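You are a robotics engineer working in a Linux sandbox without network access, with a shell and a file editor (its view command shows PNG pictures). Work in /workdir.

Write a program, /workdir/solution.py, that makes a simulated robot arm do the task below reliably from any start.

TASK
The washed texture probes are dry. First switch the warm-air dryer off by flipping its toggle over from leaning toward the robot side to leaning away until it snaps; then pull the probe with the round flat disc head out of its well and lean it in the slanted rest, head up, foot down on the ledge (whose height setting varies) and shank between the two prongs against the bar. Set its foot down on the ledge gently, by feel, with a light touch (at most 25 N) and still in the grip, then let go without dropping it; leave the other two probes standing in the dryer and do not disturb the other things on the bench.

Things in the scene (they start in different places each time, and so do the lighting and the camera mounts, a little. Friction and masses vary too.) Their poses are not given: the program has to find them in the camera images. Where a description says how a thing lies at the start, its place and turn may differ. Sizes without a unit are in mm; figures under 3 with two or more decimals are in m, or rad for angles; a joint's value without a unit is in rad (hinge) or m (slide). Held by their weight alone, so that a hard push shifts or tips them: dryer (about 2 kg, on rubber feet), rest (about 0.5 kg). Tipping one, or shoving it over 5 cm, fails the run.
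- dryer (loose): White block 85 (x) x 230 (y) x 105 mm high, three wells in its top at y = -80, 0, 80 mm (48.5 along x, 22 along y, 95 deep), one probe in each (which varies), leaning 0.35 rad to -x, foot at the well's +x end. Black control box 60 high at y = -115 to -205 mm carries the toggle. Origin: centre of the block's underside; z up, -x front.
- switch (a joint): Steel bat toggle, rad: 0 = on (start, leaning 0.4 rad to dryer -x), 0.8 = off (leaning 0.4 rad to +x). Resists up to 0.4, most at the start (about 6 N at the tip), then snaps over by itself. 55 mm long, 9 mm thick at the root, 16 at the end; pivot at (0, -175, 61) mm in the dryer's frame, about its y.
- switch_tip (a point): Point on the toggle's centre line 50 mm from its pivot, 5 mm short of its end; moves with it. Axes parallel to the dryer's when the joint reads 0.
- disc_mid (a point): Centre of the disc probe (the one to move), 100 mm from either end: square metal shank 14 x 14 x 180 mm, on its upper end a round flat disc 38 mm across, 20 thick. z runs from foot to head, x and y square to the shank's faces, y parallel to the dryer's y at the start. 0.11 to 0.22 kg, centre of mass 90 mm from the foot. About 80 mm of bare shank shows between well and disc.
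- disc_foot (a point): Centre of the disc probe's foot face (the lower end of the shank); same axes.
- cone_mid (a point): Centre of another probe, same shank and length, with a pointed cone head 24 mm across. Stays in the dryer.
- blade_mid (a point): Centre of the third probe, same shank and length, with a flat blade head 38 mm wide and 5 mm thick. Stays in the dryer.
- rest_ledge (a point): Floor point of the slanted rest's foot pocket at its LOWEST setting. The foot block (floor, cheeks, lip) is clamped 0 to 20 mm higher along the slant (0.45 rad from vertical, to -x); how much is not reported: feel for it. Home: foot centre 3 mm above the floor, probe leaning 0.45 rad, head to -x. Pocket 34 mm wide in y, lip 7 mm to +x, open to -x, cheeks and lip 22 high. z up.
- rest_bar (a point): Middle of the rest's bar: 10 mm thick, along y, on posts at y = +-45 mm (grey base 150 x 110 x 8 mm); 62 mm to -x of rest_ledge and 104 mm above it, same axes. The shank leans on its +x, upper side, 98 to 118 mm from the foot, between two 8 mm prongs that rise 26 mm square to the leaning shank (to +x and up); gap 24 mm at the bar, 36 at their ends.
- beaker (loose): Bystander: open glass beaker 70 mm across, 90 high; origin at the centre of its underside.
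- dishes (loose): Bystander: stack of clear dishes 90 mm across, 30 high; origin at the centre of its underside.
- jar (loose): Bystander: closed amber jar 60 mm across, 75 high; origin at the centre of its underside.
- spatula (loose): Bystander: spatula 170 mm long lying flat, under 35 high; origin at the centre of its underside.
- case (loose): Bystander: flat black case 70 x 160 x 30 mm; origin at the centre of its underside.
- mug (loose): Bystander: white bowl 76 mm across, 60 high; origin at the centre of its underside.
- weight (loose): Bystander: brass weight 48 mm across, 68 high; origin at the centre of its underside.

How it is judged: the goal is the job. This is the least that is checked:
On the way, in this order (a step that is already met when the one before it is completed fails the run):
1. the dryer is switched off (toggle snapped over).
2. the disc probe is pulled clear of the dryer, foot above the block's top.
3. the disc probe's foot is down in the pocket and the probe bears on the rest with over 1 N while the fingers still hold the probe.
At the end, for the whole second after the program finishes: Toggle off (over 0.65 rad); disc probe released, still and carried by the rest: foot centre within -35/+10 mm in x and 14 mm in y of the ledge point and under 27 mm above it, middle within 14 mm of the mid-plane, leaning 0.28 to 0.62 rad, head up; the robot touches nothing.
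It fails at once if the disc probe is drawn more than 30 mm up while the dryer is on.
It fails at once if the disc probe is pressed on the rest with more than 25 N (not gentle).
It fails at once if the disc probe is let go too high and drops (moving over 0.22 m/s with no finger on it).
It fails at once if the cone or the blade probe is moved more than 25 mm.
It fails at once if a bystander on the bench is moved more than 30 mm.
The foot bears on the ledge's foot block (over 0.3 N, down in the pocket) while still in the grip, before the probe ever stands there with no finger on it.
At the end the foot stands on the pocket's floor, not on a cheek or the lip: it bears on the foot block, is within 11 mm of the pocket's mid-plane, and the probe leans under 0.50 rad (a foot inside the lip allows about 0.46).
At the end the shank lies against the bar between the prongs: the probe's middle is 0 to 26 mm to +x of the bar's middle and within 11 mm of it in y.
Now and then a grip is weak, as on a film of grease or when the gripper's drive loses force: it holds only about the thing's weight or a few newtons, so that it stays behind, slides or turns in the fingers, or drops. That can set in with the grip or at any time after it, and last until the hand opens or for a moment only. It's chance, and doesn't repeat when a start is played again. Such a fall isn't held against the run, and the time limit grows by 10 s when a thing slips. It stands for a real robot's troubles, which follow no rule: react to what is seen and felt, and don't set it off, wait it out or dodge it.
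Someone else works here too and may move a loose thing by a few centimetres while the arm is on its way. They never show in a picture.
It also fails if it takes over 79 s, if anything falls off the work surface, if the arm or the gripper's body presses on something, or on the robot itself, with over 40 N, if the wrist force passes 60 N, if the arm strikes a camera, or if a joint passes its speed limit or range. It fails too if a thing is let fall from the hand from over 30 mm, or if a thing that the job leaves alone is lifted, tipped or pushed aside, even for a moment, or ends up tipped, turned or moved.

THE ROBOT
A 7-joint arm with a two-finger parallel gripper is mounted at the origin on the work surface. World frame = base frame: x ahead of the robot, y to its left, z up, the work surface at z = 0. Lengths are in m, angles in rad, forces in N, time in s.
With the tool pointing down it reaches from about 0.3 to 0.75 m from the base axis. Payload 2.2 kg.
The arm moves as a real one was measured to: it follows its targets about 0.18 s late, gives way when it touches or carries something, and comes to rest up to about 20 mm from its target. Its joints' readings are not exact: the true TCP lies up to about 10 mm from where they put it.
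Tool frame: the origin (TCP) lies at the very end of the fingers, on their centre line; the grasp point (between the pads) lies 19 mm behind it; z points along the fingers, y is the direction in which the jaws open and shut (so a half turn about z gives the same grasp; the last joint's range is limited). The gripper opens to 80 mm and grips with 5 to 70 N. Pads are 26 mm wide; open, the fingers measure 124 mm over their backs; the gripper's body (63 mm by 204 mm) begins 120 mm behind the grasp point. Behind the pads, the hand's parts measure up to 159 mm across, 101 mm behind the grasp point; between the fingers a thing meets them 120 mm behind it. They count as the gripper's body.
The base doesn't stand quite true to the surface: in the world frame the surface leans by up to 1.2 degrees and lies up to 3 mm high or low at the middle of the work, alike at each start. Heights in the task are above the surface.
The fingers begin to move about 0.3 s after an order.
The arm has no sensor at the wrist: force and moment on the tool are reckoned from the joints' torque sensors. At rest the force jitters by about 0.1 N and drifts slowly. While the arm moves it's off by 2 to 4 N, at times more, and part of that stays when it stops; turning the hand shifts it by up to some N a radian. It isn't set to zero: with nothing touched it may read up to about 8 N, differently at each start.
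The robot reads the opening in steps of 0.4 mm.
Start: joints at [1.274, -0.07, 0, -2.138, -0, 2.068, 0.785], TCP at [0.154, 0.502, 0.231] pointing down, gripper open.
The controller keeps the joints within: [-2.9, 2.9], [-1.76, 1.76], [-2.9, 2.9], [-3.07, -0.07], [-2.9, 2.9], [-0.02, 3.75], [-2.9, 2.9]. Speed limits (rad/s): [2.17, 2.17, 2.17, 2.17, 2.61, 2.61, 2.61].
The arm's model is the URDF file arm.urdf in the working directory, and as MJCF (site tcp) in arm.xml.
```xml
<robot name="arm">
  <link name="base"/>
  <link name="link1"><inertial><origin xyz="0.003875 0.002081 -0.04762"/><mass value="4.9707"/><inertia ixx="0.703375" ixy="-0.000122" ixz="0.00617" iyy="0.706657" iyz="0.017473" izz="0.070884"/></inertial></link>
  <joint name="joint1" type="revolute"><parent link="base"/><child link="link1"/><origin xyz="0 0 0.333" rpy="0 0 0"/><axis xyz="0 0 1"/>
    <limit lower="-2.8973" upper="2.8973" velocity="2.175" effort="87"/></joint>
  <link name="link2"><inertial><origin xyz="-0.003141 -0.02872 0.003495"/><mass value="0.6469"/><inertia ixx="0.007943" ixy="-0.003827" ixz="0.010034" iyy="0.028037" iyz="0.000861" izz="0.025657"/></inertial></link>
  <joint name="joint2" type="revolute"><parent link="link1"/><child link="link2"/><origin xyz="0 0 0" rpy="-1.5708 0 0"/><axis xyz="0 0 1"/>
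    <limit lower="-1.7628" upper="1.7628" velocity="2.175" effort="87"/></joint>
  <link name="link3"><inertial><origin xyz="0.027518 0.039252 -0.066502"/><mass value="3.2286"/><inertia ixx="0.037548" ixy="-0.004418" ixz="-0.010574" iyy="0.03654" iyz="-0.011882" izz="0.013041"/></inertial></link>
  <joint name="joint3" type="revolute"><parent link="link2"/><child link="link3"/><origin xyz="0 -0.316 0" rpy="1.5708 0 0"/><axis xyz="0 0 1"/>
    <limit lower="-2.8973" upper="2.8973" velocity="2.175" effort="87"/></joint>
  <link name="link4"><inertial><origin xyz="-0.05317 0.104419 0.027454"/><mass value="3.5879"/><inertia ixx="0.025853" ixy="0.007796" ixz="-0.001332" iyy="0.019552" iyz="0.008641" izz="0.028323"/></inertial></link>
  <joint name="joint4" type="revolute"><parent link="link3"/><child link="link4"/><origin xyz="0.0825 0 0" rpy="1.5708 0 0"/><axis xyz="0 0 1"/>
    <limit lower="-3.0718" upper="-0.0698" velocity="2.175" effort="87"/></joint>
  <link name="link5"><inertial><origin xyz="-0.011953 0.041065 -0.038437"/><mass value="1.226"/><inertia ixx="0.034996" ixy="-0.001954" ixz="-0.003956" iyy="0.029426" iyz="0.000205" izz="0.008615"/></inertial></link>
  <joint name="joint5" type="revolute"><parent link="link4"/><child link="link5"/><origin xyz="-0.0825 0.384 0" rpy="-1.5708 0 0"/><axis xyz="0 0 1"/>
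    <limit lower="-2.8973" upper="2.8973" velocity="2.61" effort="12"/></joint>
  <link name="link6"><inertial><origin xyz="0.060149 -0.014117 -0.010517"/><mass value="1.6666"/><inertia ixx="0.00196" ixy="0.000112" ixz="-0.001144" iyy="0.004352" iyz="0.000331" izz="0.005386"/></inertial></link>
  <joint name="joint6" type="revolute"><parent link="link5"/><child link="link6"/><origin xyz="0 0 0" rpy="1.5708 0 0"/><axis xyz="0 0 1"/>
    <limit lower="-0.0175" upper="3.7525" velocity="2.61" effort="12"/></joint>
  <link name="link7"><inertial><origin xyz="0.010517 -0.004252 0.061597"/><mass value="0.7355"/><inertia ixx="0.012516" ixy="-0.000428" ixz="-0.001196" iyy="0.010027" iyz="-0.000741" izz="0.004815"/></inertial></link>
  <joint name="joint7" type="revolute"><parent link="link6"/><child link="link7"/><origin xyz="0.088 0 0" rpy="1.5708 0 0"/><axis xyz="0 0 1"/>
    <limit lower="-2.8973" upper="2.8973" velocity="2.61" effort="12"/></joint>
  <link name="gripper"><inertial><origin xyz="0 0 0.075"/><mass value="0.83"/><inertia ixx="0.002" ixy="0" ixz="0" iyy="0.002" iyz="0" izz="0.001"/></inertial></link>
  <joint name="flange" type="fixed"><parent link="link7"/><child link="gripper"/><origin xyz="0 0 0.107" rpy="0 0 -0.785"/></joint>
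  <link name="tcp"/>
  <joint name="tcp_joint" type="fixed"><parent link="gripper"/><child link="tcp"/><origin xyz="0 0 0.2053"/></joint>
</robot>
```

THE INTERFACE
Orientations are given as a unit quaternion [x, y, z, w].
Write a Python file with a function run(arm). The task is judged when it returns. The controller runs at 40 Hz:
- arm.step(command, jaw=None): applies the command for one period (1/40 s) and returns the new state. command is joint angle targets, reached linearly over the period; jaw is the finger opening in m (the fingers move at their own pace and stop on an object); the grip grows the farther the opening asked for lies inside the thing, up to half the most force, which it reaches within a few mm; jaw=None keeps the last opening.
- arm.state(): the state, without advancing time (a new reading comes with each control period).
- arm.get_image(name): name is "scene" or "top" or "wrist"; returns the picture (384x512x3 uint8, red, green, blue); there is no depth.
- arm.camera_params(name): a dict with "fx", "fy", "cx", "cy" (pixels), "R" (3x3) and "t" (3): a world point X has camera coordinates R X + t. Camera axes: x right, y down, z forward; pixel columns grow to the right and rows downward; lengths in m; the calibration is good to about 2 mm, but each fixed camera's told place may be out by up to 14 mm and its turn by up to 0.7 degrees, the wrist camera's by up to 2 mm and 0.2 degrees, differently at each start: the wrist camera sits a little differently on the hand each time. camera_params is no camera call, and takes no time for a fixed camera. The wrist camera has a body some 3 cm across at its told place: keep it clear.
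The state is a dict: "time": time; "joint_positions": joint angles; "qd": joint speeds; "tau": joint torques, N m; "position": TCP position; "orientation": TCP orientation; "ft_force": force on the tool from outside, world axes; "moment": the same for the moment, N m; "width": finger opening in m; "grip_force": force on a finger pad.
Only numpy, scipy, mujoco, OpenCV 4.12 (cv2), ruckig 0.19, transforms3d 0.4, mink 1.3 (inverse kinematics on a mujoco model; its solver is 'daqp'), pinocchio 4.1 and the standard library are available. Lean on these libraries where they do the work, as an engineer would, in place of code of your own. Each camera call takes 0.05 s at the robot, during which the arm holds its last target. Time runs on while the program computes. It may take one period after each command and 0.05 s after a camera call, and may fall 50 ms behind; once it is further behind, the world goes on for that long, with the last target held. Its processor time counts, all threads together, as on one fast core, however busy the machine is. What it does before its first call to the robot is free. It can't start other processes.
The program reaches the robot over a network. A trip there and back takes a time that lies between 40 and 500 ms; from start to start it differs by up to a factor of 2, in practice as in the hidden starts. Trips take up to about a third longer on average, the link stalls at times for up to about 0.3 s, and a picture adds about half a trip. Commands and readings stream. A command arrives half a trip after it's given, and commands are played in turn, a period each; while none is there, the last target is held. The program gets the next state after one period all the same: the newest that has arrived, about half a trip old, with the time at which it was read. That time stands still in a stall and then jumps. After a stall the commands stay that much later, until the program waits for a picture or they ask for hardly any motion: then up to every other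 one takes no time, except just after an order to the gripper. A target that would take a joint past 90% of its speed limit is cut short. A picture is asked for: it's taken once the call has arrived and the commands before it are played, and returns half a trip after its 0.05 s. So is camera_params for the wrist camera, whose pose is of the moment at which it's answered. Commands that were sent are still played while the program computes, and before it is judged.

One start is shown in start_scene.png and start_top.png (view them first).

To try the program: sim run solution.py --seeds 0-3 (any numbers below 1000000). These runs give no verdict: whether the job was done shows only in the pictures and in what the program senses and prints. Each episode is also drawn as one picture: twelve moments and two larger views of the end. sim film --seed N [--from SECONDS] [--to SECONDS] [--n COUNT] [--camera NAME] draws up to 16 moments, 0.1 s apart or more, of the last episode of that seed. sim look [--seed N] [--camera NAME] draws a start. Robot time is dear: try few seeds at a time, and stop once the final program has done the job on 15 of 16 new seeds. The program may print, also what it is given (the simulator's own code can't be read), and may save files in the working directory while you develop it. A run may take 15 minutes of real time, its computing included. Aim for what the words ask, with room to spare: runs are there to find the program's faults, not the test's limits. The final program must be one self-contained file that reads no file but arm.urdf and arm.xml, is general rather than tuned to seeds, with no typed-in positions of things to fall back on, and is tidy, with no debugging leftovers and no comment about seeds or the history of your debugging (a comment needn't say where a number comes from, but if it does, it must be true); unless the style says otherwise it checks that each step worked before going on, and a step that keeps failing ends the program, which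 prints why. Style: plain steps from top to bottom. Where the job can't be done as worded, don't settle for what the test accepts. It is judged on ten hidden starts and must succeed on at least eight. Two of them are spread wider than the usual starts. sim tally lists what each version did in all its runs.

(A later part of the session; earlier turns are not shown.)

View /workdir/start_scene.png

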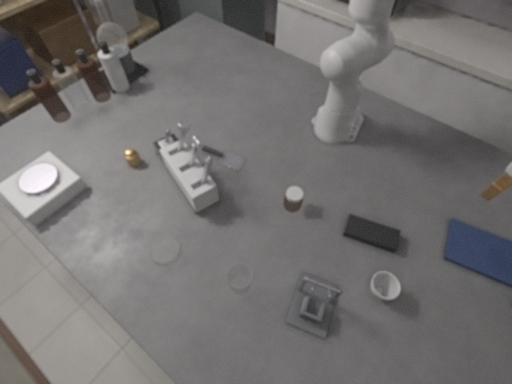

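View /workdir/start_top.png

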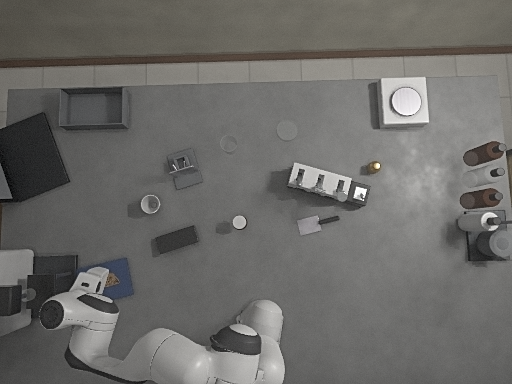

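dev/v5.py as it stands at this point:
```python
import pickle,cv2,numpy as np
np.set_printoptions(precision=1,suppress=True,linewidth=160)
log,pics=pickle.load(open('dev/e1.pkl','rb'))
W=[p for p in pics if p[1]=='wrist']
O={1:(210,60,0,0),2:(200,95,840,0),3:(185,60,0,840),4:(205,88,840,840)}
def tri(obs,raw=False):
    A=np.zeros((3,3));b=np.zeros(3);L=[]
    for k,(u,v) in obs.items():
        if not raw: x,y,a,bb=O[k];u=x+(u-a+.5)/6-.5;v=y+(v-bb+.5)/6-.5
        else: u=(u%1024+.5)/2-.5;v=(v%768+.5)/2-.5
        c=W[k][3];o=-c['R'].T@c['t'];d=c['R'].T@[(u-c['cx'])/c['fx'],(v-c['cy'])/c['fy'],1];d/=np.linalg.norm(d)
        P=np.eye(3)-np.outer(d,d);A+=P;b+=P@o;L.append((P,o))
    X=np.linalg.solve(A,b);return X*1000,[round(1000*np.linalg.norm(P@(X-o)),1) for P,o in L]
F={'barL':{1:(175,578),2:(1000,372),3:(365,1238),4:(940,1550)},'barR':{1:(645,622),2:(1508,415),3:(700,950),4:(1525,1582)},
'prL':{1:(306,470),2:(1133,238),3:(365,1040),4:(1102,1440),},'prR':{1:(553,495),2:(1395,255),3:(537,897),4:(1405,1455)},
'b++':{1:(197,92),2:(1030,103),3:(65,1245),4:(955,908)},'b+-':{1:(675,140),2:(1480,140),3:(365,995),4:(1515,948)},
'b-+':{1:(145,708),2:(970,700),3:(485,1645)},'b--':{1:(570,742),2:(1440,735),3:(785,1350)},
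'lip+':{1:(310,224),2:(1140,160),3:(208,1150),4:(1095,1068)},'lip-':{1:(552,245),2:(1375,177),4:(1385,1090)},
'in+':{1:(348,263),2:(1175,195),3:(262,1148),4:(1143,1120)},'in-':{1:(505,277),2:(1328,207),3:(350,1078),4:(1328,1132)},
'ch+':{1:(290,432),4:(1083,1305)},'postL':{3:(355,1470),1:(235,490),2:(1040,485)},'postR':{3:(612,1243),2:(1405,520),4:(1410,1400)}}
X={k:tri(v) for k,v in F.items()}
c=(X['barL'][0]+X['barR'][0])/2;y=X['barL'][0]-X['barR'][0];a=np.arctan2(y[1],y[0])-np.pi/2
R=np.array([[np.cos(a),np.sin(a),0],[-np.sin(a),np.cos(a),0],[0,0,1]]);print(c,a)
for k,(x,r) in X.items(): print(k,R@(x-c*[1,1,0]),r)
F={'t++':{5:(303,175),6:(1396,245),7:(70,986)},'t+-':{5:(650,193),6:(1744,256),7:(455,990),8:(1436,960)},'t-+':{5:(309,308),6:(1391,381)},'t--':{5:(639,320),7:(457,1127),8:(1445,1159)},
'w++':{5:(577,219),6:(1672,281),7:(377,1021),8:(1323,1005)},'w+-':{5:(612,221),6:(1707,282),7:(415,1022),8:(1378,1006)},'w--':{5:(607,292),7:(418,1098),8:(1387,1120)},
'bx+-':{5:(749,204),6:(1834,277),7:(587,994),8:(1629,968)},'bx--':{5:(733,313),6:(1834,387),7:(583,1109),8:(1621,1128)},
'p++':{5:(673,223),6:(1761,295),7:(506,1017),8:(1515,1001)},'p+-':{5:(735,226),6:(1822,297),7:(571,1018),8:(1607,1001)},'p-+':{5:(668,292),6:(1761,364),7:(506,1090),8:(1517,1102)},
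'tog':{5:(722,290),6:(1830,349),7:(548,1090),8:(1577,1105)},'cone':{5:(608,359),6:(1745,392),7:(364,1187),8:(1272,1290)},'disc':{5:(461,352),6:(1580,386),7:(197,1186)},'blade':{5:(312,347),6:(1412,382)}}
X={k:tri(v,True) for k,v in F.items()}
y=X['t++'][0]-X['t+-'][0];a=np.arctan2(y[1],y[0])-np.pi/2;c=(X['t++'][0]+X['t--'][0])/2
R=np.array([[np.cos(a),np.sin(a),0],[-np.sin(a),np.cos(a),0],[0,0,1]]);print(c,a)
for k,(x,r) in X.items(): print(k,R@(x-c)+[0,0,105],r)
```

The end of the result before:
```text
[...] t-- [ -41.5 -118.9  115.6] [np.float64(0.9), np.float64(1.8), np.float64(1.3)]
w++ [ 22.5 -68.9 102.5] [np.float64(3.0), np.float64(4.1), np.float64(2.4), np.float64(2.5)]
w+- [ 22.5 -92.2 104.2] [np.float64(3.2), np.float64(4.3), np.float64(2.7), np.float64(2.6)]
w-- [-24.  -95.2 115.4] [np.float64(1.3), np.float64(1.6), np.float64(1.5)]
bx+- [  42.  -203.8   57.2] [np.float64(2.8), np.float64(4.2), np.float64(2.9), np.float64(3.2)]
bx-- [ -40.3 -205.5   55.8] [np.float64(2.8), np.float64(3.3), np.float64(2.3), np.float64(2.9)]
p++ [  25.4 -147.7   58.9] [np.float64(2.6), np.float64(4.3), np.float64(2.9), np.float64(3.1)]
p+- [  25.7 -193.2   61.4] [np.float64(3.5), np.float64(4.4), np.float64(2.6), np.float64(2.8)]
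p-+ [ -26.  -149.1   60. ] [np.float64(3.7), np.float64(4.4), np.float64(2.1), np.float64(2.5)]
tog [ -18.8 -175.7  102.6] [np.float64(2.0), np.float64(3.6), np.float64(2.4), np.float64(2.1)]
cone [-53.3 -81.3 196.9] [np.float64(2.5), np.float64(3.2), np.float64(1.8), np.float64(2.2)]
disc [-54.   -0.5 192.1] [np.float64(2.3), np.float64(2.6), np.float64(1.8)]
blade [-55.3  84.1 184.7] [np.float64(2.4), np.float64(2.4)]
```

```bash
cd /workdir; cat >> dev/v5.py <<'EOF'
print('--- bundle')
from scipy.optimize import least_squares
from scipy.spatial.transform import Rotation as Rot
src=open('dev/v5.py').read()
FR=eval(src[src.index("F={'barL'")+2:src.index("X={k:tri(v) ")]);FD=F
def model(g):
    zb,xb,zl,xl,wl,tl=g
    return {'barL':(0,45,zb),'barR':(0,-45,zb),'prL':(23.4,22,zb+11.3),'prR':(23.4,-22,zb+11.3),'b++':(xb+75,55,8),'b+-':(xb+75,-55,8),'b-+':(xb-75,55,8),'b--':(xb-75,-55,8),
     'lip+':(xl+tl,wl,zl),'lip-':(xl+tl,-wl,zl),'in+':(xl,17,zl),'in-':(xl,-17,zl),'postL':(0,45,8),'postR':(0,-45,8)}
def proj(c,X): Y=c['R']@X+c['t'];return np.array([c['fx']*Y[0]/Y[2]+c['cx'],c['fy']*Y[1]/Y[2]+c['cy']])
def res(p):
    m=model(p[:6]);r=[]
    for n,X in m.items():
        for k,(u,v) in FR[n].items():
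            x,y,a,bb=O[k];uv=np.array([x+(u-a+.5)/6-.5,y+(v-bb+.5)/6-.5]);P=p[6*k:6*k+6]
            r+=list(proj(W[k][3],(Rot.from_rotvec(P[3:]/100).apply(X)+P[:3])/1000)-uv)
    return np.array(r)
s=least_squares(res,np.r_[120,25,50,63,25,8,np.tile([532,160,0,0,0,-7],4)],loss='soft_l1');print(s.x.reshape(-1,6),np.std(s.fun))
md={'t++':(42.5,115,105),'t+-':(42.5,-115,105),'t-+':(-42.5,115,105),'t--':(-42.5,-115,105),'w++':(24.25,-69,105),'w+-':(24.25,-91,105),'w--':(-24.25,-91,105),'bx+-':(42.5,-205,60),'bx--':(-42.5,-205,60),'cone':(-50.9,-80,200),'disc':(-50.9,0,200),'blade':(-50.9,80,200)}
for k in range(5,9):
    def res(P):
        return np.concatenate([proj(W[k][3],(Rot.from_rotvec([*P[3:5]/100,0]).apply(Rot.from_rotvec([0,0,P[5]/100]).apply(X))+P[:3])/1000)-np.array([(FD[n][k][0]%1024+.5)/2-.5,(FD[n][k][1]%768+.5)/2-.5]) for n,X in md.items() if k in FD[n]])
    s=least_squares(res,[654,-229,0,0,0,-77.]);print(s.x,s.fun)
EOF
python3 dev/v5.py | sed -n '/bundle/,$p'
```

```text
--- bundle
[[115.2  21.1  46.8  60.6  26.4   7.9]
 [535.9 155.4   8.9  -1.   -2.7  -8. ]
 [531.9 165.3   7.8   0.8  -2.3  -7. ]
 [540.8 167.2   4.6   2.5  -2.9  -7. ]
 [534.4 157.6  10.8  -0.9  -1.6  -7.6]] 0.7617151815554651
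[ 651.8 -231.     0.6    0.    -0.3  -76.3] [-0.5  0.9 -0.7  0.   0.3 -1.  -1.8 -0.2  0.5 -0.3 -0.8 -0.5 -1.5  0.1  1.4 -0.3  0.8  1.3  1.1 -0.2  0.6  0.4  0.3 -0.1]
[ 656.6 -225.     1.6   -0.1   -1.   -75.4] [-0.4  1.  -1.6  0.1 -0.  -2.8  0.   0.3 -1.1  0.2  0.7 -0.4  0.8  0.8  0.8 -0.6  0.2  0.6  0.3  0.7]
[ 650.9 -229.7   -2.2   -0.4   -0.7  -76.6] [ 0.   0.2 -1.3  0.  -0.9 -0.4  0.7 -0.4 -0.4 -0.7 -0.4  0.1  0.8 -0.7  0.1  2.   0.5 -0.   0.5  0.2]
[ 653.  -225.8   -2.2   -0.6   -1.3  -76.5] [-1.4 -0.  -1.2 -0.3  0.5  0.3 -0.3 -0.  -0.4 -0.4  1.1 -1.   0.3  2.1  1.1 -0.3]
```

```bash
cd /workdir; cat > dev/vis.py <<'EOF'
import cv2
import numpy as np
from scipy.spatial.transform import Rotation

MM = 1e-3
def pose(xyz=(0, 0, 0), yaw=0.0, pitch=0.0, roll=0.0):
    """4x4 transform; xyz in m."""
    T = np.eye(4)
    T[:3, :3] = Rotation.from_euler("ZYX", [yaw, pitch, roll]).as_matrix()
    T[:3, 3] = xyz
    return T

def at(x=0.0, y=0.0, z=0.0, **turn):
    return pose(np.array([x, y, z]) * MM, **turn)

def apply(T, points):
    return points @ T[:3, :3].T + T[:3, 3]

def yaw_of(T):
    return np.arctan2(T[1, 0], T[0, 0])

inv = np.linalg.inv

# rows: point(3), direction(3), radius, polarity
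def line(a, b, contrast=0, radius=0.0, step=8.0):
    a, b = np.array(a, float), np.array(b, float)
    length = np.linalg.norm(b - a)
    n = max(1, round(length / step))
    points = a + np.outer((np.arange(n) + 0.5) / n, b - a)
    return np.c_[points * MM, np.tile([*(b - a) / length, radius * MM, contrast], (n, 1))]

def path(corners, contrast=0, step=8.0):
    return np.vstack([line(a, b, contrast, step=step) for a, b in zip(corners, corners[1:])])

def rectangle(x0, x1, y0, y1, z, contrast=0, step=8.0):
    return path([(x0, y0, z), (x1, y0, z), (x1, y1, z), (x0, y1, z), (x0, y0, z)], contrast, step)

def circle(r, z, n=24):
    return path([(r * np.cos(a), r * np.sin(a), z) for a in np.linspace(0, 2 * np.pi, n + 1)], step=99)

def rod(a, b, radius, step=5.0):
    return np.vstack([line(a, b, radius=s * radius, step=step) for s in (-1, 1)])

def moved(T, edges):
    return np.c_[apply(T, edges[:, :3]), edges[:, 3:6] @ T[:3, :3].T, edges[:, 6:]]

WELLS = (-80, 0, 80)
DRYER = np.vstack([rectangle(-42.5, 42.5, -115, 115, 105, +1, 12)]
    + [path([(-10, y - 11, 105), (24.25, y - 11, 105), (24.25, y + 11, 105), (-10, y + 11, 105)], -1) for y in WELLS]
    + [path([(-42.5, -125, 60), (-42.5, -205, 60), (42.5, -205, 60), (42.5, -125, 60)], -1, 12)])
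BAR_Z = 120
REST = np.vstack([rectangle(-52, 98, -55, 55, 8, 0, 12), rod((0, -45, BAR_Z), (0, 45, BAR_Z), 5)]
    + [rod((6, s * 17.5, BAR_Z + 3), (23.4, s * 22, BAR_Z + 11.3), 4, 4) for s in (-1, 1)]
    + [rod((0, s * 45, 20), (0, s * 45, BAR_Z - 10), 5, 15) for s in (-1, 1)]
    + [line((-3, s * 50, BAR_Z), (3, s * 50, BAR_Z), step=2) for s in (-1, 1)]
    + [path([(28, -17, 47), (64, -17, 47), (64, 17, 47), (28, 17, 47)], -1)])

class View:
    def __init__(self, image, params, fingers=False):
        self.grey = cv2.GaussianBlur(np.log(image.astype(np.float32).mean(2) + 20), (0, 0), 0.7)
        self.world_to_camera = np.eye(4)
        self.world_to_camera[:3] = np.c_[params["R"], params["t"]]
        self.centre = inv(self.world_to_camera)[:3, 3]
        self.focal = np.array([params["fx"], params["fy"]])
        self.principal = np.array([params["cx"], params["cy"]])
        if fingers:
            rgb = cv2.blur(image, (3, 3)).astype(np.float32)
            orange = (rgb[..., 0] > 1.3 * rgb[..., 2] + 4).astype(np.uint8)
            orange[:195] = 0
            orange = cv2.dilate(cv2.morphologyEx(orange, cv2.MORPH_CLOSE, np.ones((5, 5))), np.ones((3, 3)))
            self.grey[orange > 0] = np.nan

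    def project(self, points):
        p = apply(self.world_to_camera, points)
        return p[..., :2] / p[..., 2:] * self.focal + self.principal

    def sample(self, pixels):
        return cv2.remap(self.grey, pixels.astype(np.float32), None, cv2.INTER_LINEAR, borderValue=np.nan)

    def outline(self, T, edges):
        """world points on the visible edges and world direction across them (to the left)"""
        e = moved(T, edges)
        across = np.cross(self.centre - e[:, :3], e[:, 3:6])
        across /= np.linalg.norm(across, axis=1, keepdims=True)
        return e[:, :3] + across * e[:, 6:7], e[:, 3:6], across

def strength(slope, contrast, half=0.03):
    slope = np.nan_to_num(slope)
    s = np.where(contrast == 0, np.abs(slope), np.maximum(slope * contrast, 0))
    return s * s / (s * s + half * half)

def search(view, edges, centre, reach, cell, yaws):
    """best level pose"""
    flat = edges[np.abs(edges[:, 5]) < 0.6]
    margin = int(np.linalg.norm(flat[:, :2], axis=1).max() / cell) + 6
    n = (np.array(reach) / cell).astype(int)
    xs, ys = (centre[k] + cell * np.arange(-n[k] - margin, n[k] + margin + 1) for k in (0, 1))
    grid = np.dstack(np.meshgrid(xs, ys, [0.0], indexing="ij")).astype(np.float32)
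    slopes, maps = {}, {}
    def response(level, sector, contrast):
        if level not in slopes:
            plane = view.sample(view.project(grid + np.float32([0, 0, level])))
            slopes[level] = np.gradient(plane)
        if (level, sector, contrast) not in maps:
            gx, gy = slopes[level]
            a = sector * np.pi / 12
            c, s = float(np.cos(a)), float(np.sin(a))
            maps[level, sector, contrast] = cv2.blur(strength(gy * c - gx * s, contrast) - 0.7 * strength(gx * c + gy * s, 0), (2, 2), anchor=(0,0)) if 0 else strength(gy * c - gx * s, contrast) - 0.5 * strength(gx * c + gy * s, 0)
        return maps[level, sector, contrast]
    best = (-np.inf, None)
    for yaw in yaws:
        e = moved(pose((0, 0, centre[2]), yaw), flat)
        heading = np.arctan2(e[:, 4], e[:, 3])
        xy = e[:, :2] + e[:, 6:7] * np.c_[-np.sin(heading), np.cos(heading)]
        total = np.zeros(2 * n + 1, np.float32)
        for (i, j), z, a, c in zip(np.rint(xy / cell).astype(int) + margin, e[:, 2], heading, e[:, 7]):
            total += response(round(z / 0.004) * 0.004, round(a * 12 / np.pi) % (24 if c else 12), int(c))[i:i + 2 * n[0] + 1, j:j + 2 * n[1] + 1]
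        i, j = np.unravel_index(total.argmax(), total.shape)
        if total[i, j] / len(e) > best[0]:
            best = (total[i, j] / len(e), pose((xs[i + margin], ys[j + margin], centre[2]), yaw))
    return best[1], best[0]

OFFSETS = np.arange(-8, 8.01, 0.25)
def profiles(view, T, edges):
    points, along, across = view.outline(T, edges)
    pixels = view.project(points)
    tangent = view.project(points + along * MM) - pixels
    tangent /= np.linalg.norm(tangent, axis=1, keepdims=True)
    normal = np.c_[tangent[:, 1], -tangent[:, 0]]
    rays = pixels[:, None] + normal[:, None] * OFFSETS[:, None]
    grey = np.mean([view.sample(rays + k * tangent[:, None]) for k in (-2, -1, 0, 1, 2)], axis=0)
    slope = np.zeros_like(grey)
    slope[:, 2:-2] = grey[:, 4:] - grey[:, :-4]
    return points, pixels, normal, slope

def support(view, T, edges):
    slope = profiles(view, T, edges)[3][:, np.abs(OFFSETS) <= 0.75]
    seen = np.isfinite(slope).all(1)
    return strength(slope, edges[:, 7:]).max(1)[seen].sum() / max(seen.sum(), len(edges) / 2)

def refine(view, T, edges, spread, widths=(3, 2, 1.5, 1.2, 1, 1)):
    """spread: prior sigma for x y z rx ry rz in thing frame"""
    total = np.zeros(6); T0 = T
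    spread = np.array(spread) + 1e-9
    def shifted(d):
        S = np.eye(4); S[:3, :3] = Rotation.from_rotvec(d[3:]).as_matrix(); S[:3, 3] = d[:3]
        return T0 @ S
    for width in widths:
        points, pixels, normal, slope = profiles(view, T, edges)
        s = np.nan_to_num(np.where(edges[:, 7:] == 0, np.abs(slope), slope * edges[:, 7:]))
        peak = np.zeros_like(s)
        peak[:, 1:-1] = (s[:, 1:-1] >= s[:, :-2]) & (s[:, 1:-1] > s[:, 2:])
        peak *= strength(slope, edges[:, 7:])
        local = apply(inv(T), points)
        J = np.stack([((view.project(apply(shifted(total + 1e-4 * d), local)) - pixels) * normal).sum(1) / 1e-4 for d in np.eye(6)], 1) * spread
        step = np.zeros(6)
        for _ in range(4):
            w = peak * np.exp(-0.5 * ((OFFSETS - (J @ step)[:, None]) / width) ** 2)
            mass = w.sum(1) + 1e-9
            target, weight = w @ OFFSETS / mass, mass / (mass + 0.3) / 3
            step = np.linalg.solve((J.T * weight) @ J + np.eye(6), (J.T * weight) @ target - total / spread)
        total = total + step * spread
        T = shifted(total)
    return T, support(view, T, edges)
EOF
cat > dev/draw.py <<'EOF'
import cv2,numpy as np
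def draw(im,view,items,f=4,box=None,pad=20):
    out=cv2.resize(np.clip((im[:,:,::-1].astype(float)-30)*1.35,0,255).astype(np.uint8),None,fx=f,fy=f,interpolation=cv2.INTER_CUBIC);P=[]
    for k,(T,E) in enumerate(items):
        p,al,_=view.outline(T,E)
        for a,b in zip(view.project(p-al*.0012),view.project(p+al*.0012)):
            cv2.line(out,tuple(np.int32(((a+.5)*f-.5)*16).tolist()),tuple(np.int32(((b+.5)*f-.5)*16).tolist()),[(0,0,255),(0,255,0),(255,0,0),(0,255,255)][k%4],1,cv2.LINE_AA,4)
        P.append(view.project(p))
    if box:
        P=np.vstack(P);c=(P.min(0)+P.max(0))/2
        x=int(np.clip(c[0]-box[0]/2,0,512-box[0]));y=int(np.clip(c[1]-box[1]/2,0,384-box[1]))
        out=out[y*f:(y+box[1])*f,x*f:(x+box[0])*f]
    return out
def grid(I,n,fn):
    I=list(I)+[I[0]*0]*(-len(I)%n);cv2.imwrite(fn,np.vstack([np.hstack(I[i:i+n]) for i in range(0,len(I),n)]))
EOF
cat > dev/t1.py <<'EOF'
import sys;sys.path.insert(0,'dev')
from vis import *;from draw import *;import pickle,time
np.set_printoptions(precision=1,suppress=True,linewidth=160)
log,pics=pickle.load(open('dev/e1.pkl','rb'))
ct=pics[0][3];I=[]
for i in range(36):
    im=cv2.imread(f'dev/top/{i}.png')[:,:,::-1];v=View(im,ct);t0=time.process_time()
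    D,sd=search(v,DRYER,(.55,0,0),(.28,.5),.004,np.arange(-1.4,1.41,.06));R,sr=search(v,REST,(.55,0,0),(.28,.5),.004,np.arange(-1.2,1.21,.08))
    print(i,D[:2,3]*1000,round(yaw_of(D),2),round(sd,2),R[:2,3]*1000,round(yaw_of(R),2),round(sr,2),round(time.process_time()-t0,2))
    I.append(draw(im,v,[(D,DRYER),(R,REST)],1)[80:260,100:420])
grid(I,6,'dev/b.png')
I=[]
for tag,n,im,c,s in pics:
    if n!='wrist' or tag=='start':continue
    v=View(im,c,True);E,cen,y=(REST,(.54,.16,0),0) if tag[0]=='r' else (DRYER,(.66,-.21,0),-.74)
    t0=time.process_time();T,s0=search(v,E,cen,(.06,.06),.002,y+np.arange(-.3,.31,.04));t1=time.process_time()
    T,s=refine(v,T,E,[.01,.01,.006,.015,.015,.05]);print(tag,T[:3,3]*1000,Rotation.from_matrix(T[:3,:3]).as_euler('xyz')*100,s0,s,t1-t0,time.process_time()-t1)
    I.append(draw(im,v,[(T,E)],6,(140,140)) if tag[0]=='r' else draw(im,v,[(T,E)],3,(280,140)))
cv2.imwrite('dev/a.png',np.vstack([np.hstack(I[k:k+2]) for k in range(0,8,2)]))
EOF
python3 dev/t1.py
```

View /workdir/dev/a.png

View /workdir/dev/b.png

```text
0 [ 662. -212.] -0.74 0.69 [538. 172.] -0.08 0.56 0.38
1 [638.  20.] 0.34 0.7 [570. 304.] 0.08 0.59 0.41
2 [ 614. -164.] -0.56 0.72 [582. 244.] 0.0 0.45 0.41
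3 [ 470. -244.] -0.08 0.75 [530. 332.] -0.08 0.51 0.37
4 [690. -40.] -0.2 0.67 [550. 268.] 0.24 0.58 0.37
5 [634. -40.] -0.14 0.67 [494. 300.] 0.32 0.47 0.41
6 [ 466. -184.] -0.38 0.6 [502. 296.] 0.24 0.49 0.37
7 [682. -80.] -0.14 0.67 [562. 216.] -0.08 0.56 0.34
8 [ 550. -148.] -0.32 0.68 [470. 232.] 0.4 0.58 0.37
9 [510. -76.] 0.22 0.7 [594. 252.] 0.08 0.57 0.38
10 [ 642. -164.] -0.5 0.69 [634. 180.] 0.4 0.53 0.39
11 [ 450. -244.] -0.32 0.65 [570. 148.] 0.0 0.65 0.36
12 [610.  40.] -0.44 0.68 [554. 320.] 0.32 0.53 0.38
13 [ 594. -208.] -0.5 0.73 [518. 304.] 0.4 0.51 0.38
14 [538. -20.] 0.1 0.67 [622. 244.] 0.4 0.54 0.38
15 [658.  16.] -0.2 0.67 [502. 216.] 0.4 0.55 0.34
16 [ 610. -232.] -0.5 0.74 [434. 200.] 0.48 0.52 0.38
17 [ 498. -248.] -0.68 0.71 [514.  68.] 0.0 0.55 0.38
18 [658. -16.] 0.22 0.69 [598. 244.] -0.08 0.47 0.38
19 [ 478. -180.] -0.98 0.62 [430. 296.] -0.08 0.55 0.36
20 [ 490. -108.] -0.2 0.65 [486. 340.] 0.16 0.62 0.33
21 [ 474. -128.] -0.14 0.66 [514. 316.] 0.16 0.55 0.4
22 [ 562. -180.] -0.26 0.7 [470. 232.] 0.0 0.56 0.39
23 [ 562. -172.] -0.56 0.73 [514. 308.] 0.0 0.47 0.34
24 [ 478. -208.] -0.14 0.67 [486. 288.] 0.16 0.48 0.38
25 [ 470. -196.] -0.38 0.62 [502. 244.] 0.16 0.43 0.51
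26 [ 566. -216.] -0.08 0.67 [630. 144.] 0.4 0.54 0.41
27 [ 482. -144.] 0.16 0.64 [538. 296.] 0.24 0.53 0.4
28 [570.  16.] -0.02 0.75 [530. 272.] 0.08 0.52 0.41
29 [ 622. -148.] -0.32 0.71 [502. 280.] 0.08 0.5 0.39
30 [450. -96.] -0.2 0.72 [550. 268.] 0.0 0.55 0.42
31 [602. -68.] 0.34 0.69 [506. 272.] 0.16 0.56 0.42
32 [506. -36.] -0.2 0.7 [502. 264.] 0.32 0.53 0.42
33 [658. -80.] -0.14 0.66 [566. 208.] 0.0 0.52 0.42
34 [ 478. -128.] 0.22 0.69 [510. 124.] -0.08 0.55 0.42
35 [542. -48.] 0.22 0.69 [490. 152.] 0.32 0.49 0.42
rest1 [533.4 155.7  -3.7] [-0.3 -0.3 -9.1] 0.520123 0.7079861279114852 0.03578556300000102 0.011765030999999482
rest2 [533.1 165.   -0.5] [-0.1 -0.6 -7.1] 0.4910206 0.6452296994081493 0.05269746500000139 0.015853105999998007
rest3 [540.3 166.    1.9] [-0.4 -3.6 -8.6] 0.49977177 0.7401913582464524 0.05128367300000036 0.015126119000001381
rest4 [531.6 158.2  -0.4] [ 0.  -0.8 -8.3] 0.5620869 0.7683286935647302 0.05022090599999984 0.015629768000000155
dry1 [ 653.1 -230.9    2.9] [  1.6  -0.6 -76.3] 0.8339021 0.9331159065061152 0.05049109099999782 0.00917577400000269
dry2 [ 657.2 -223.6    4.6] [  2.4  -0.2 -75.4] 0.65561014 0.8209642291500591 0.06526992799999931 0.01321670000000097
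dry3 [ 650.9 -229.2   -1.5] [  0.8  -0.5 -75.9] 0.86262816 0.911628149935982 0.05471880099999993 0.011259490999997013
dry4 [ 652.5 -224.3   -0.5] [  1.4  -0.3 -75.7] 0.6166822 0.911634342186109 0.05719629499999712 0.010563667000003107
```

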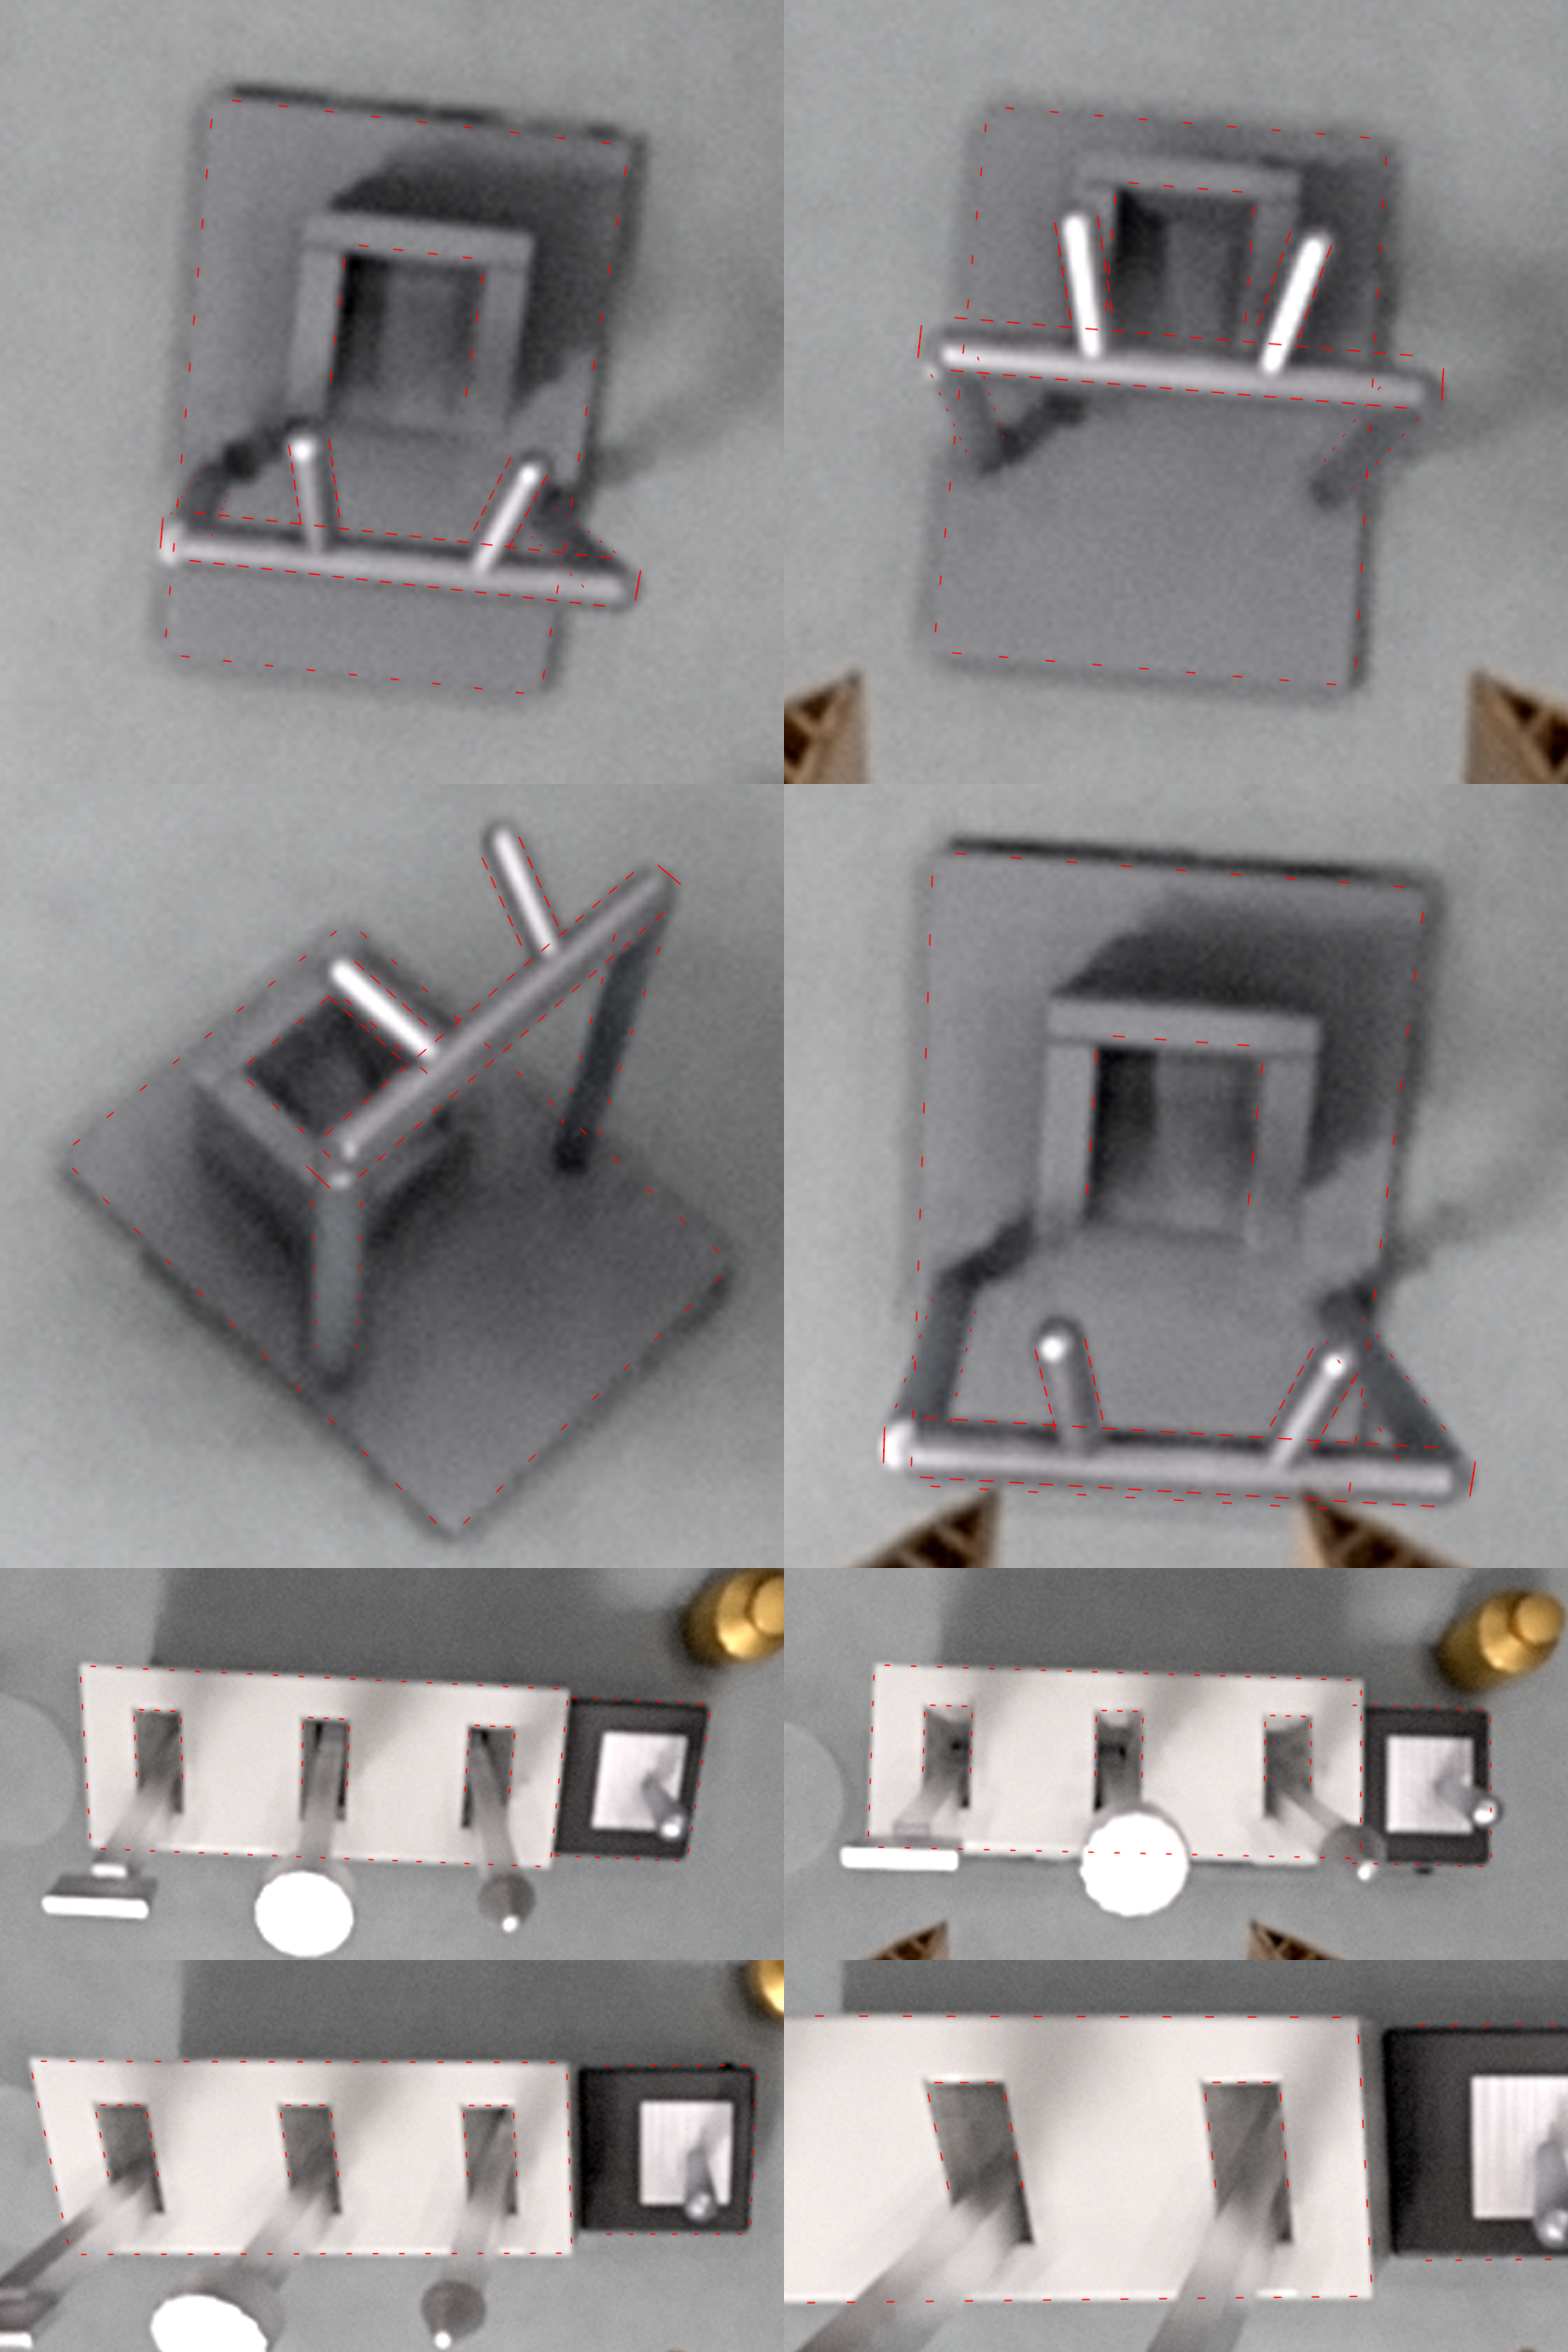

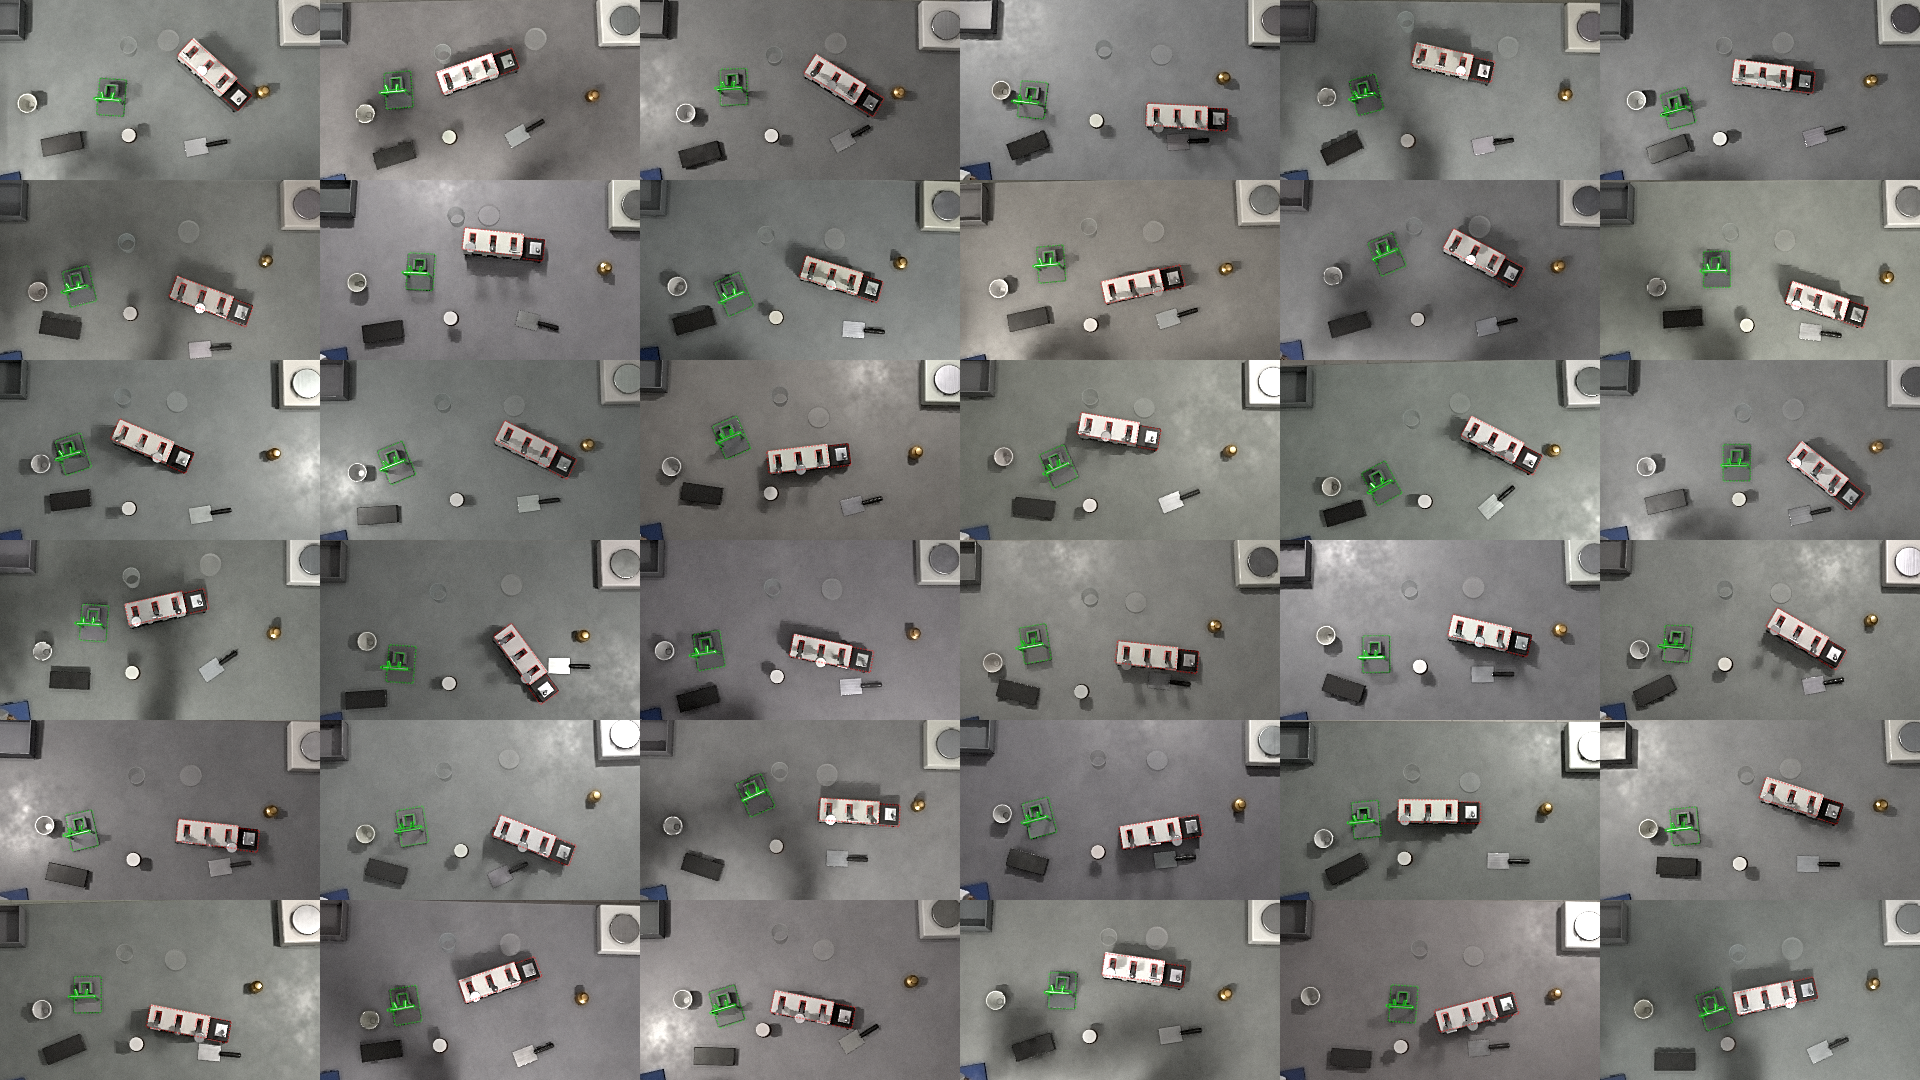

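```bash
cd /workdir; cat > dev/explore2.py <<'EOF'
import pickle,mujoco
EOF
cat dev/vis.py >> dev/explore2.py; sed -n '2,/^def run/p' dev/explore1.py >> dev/explore2.py; cat >> dev/explore2.py <<'EOF'
    log=[];pics=[]
    def snap(n,tag):
        im=arm.get_image(n); c=arm.camera_params(n); s=arm.state()
        pics.append((tag,n,im,c,s,len(log))); return View(im,c,n=='wrist')
    v=snap('top','start')
    Dr,sd=search(v,DRYER,(.55,0,0),(.28,.5),.004,np.arange(-1.4,1.41,.06));yaw=yaw_of(Dr)
    Rs,sr=search(v,REST,(.55,0,0),(.28,.5),.004,np.arange(-1.2,1.21,.08))
    qc=np.array(arm.state()['joint_positions'])
    def step(q,j=None):
        s=arm.step(q,j); log.append((q.copy(),s)); return s
    def goq(q1,T,hold=.6,lin=False):
        nonlocal qc
        n=int(T*40)
        for i in range(1,n+1):
            u=i/n; step(qc+(q1-qc)*(u if lin else 10*u**3-15*u**4+6*u**5))
        qc=q1
        for i in range(int(hold*40)): s=step(qc)
    def go(F,xyz,tilt,T,**k): goq(ik(apply(F,np.array(xyz)*MM),tool(yaw_of(F),tilt),qc),T,**k)
    go(Rs,(-40,0,290),.3,2);snap('wrist','rest')
    go(Rs,(-30,0,200),.4,1.2);snap('wrist','rest')
    go(Rs,(-15,0,165),.45,3,lin=True);snap('wrist','rest')
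    go(Rs,(-40,0,300),.3,1.2,hold=0)
    go(Dr,(-75,0,290),.3,2);snap('wrist','dry');q0=qc.copy()
    for j in range(7):
        a=[.05,.05,.06,.06,.1,.1,.12][j]
        for k in (1,0,-1,0):
            goq(q0+np.eye(7)[j]*a*k,.7,.5);snap('wrist',f'dry {j} {k}')
    go(Dr,(-75,0,330),.3,1)
    go(Dr,(-75,0,300),.3,4,lin=True);snap('wrist','dry')
    go(Dr,(-75,0,260),.3,2,lin=True);snap('wrist','dry')
    go(Dr,(-100,0,260),.3,3,lin=True);snap('wrist','dry')
    go(Dr,(-100,30,260),.3,2,lin=True);snap('wrist','dry')
    pickle.dump((log,pics,Dr,Rs),open('dev/e2.pkl','wb'))
EOF
sim run dev/explore2.py --seeds 2
```

```text
seed 2: ran (70.1 s, 0.3 s of it while the program computed)
  peaks (forces smoothed over 0.04 s; joint_speed as a share of its limit): {'wrist_N': 3.64, 'joint_speed': 0.82}
seed 2 drawn, picture: /workdir/pics/film_2_2.png
1 run
```

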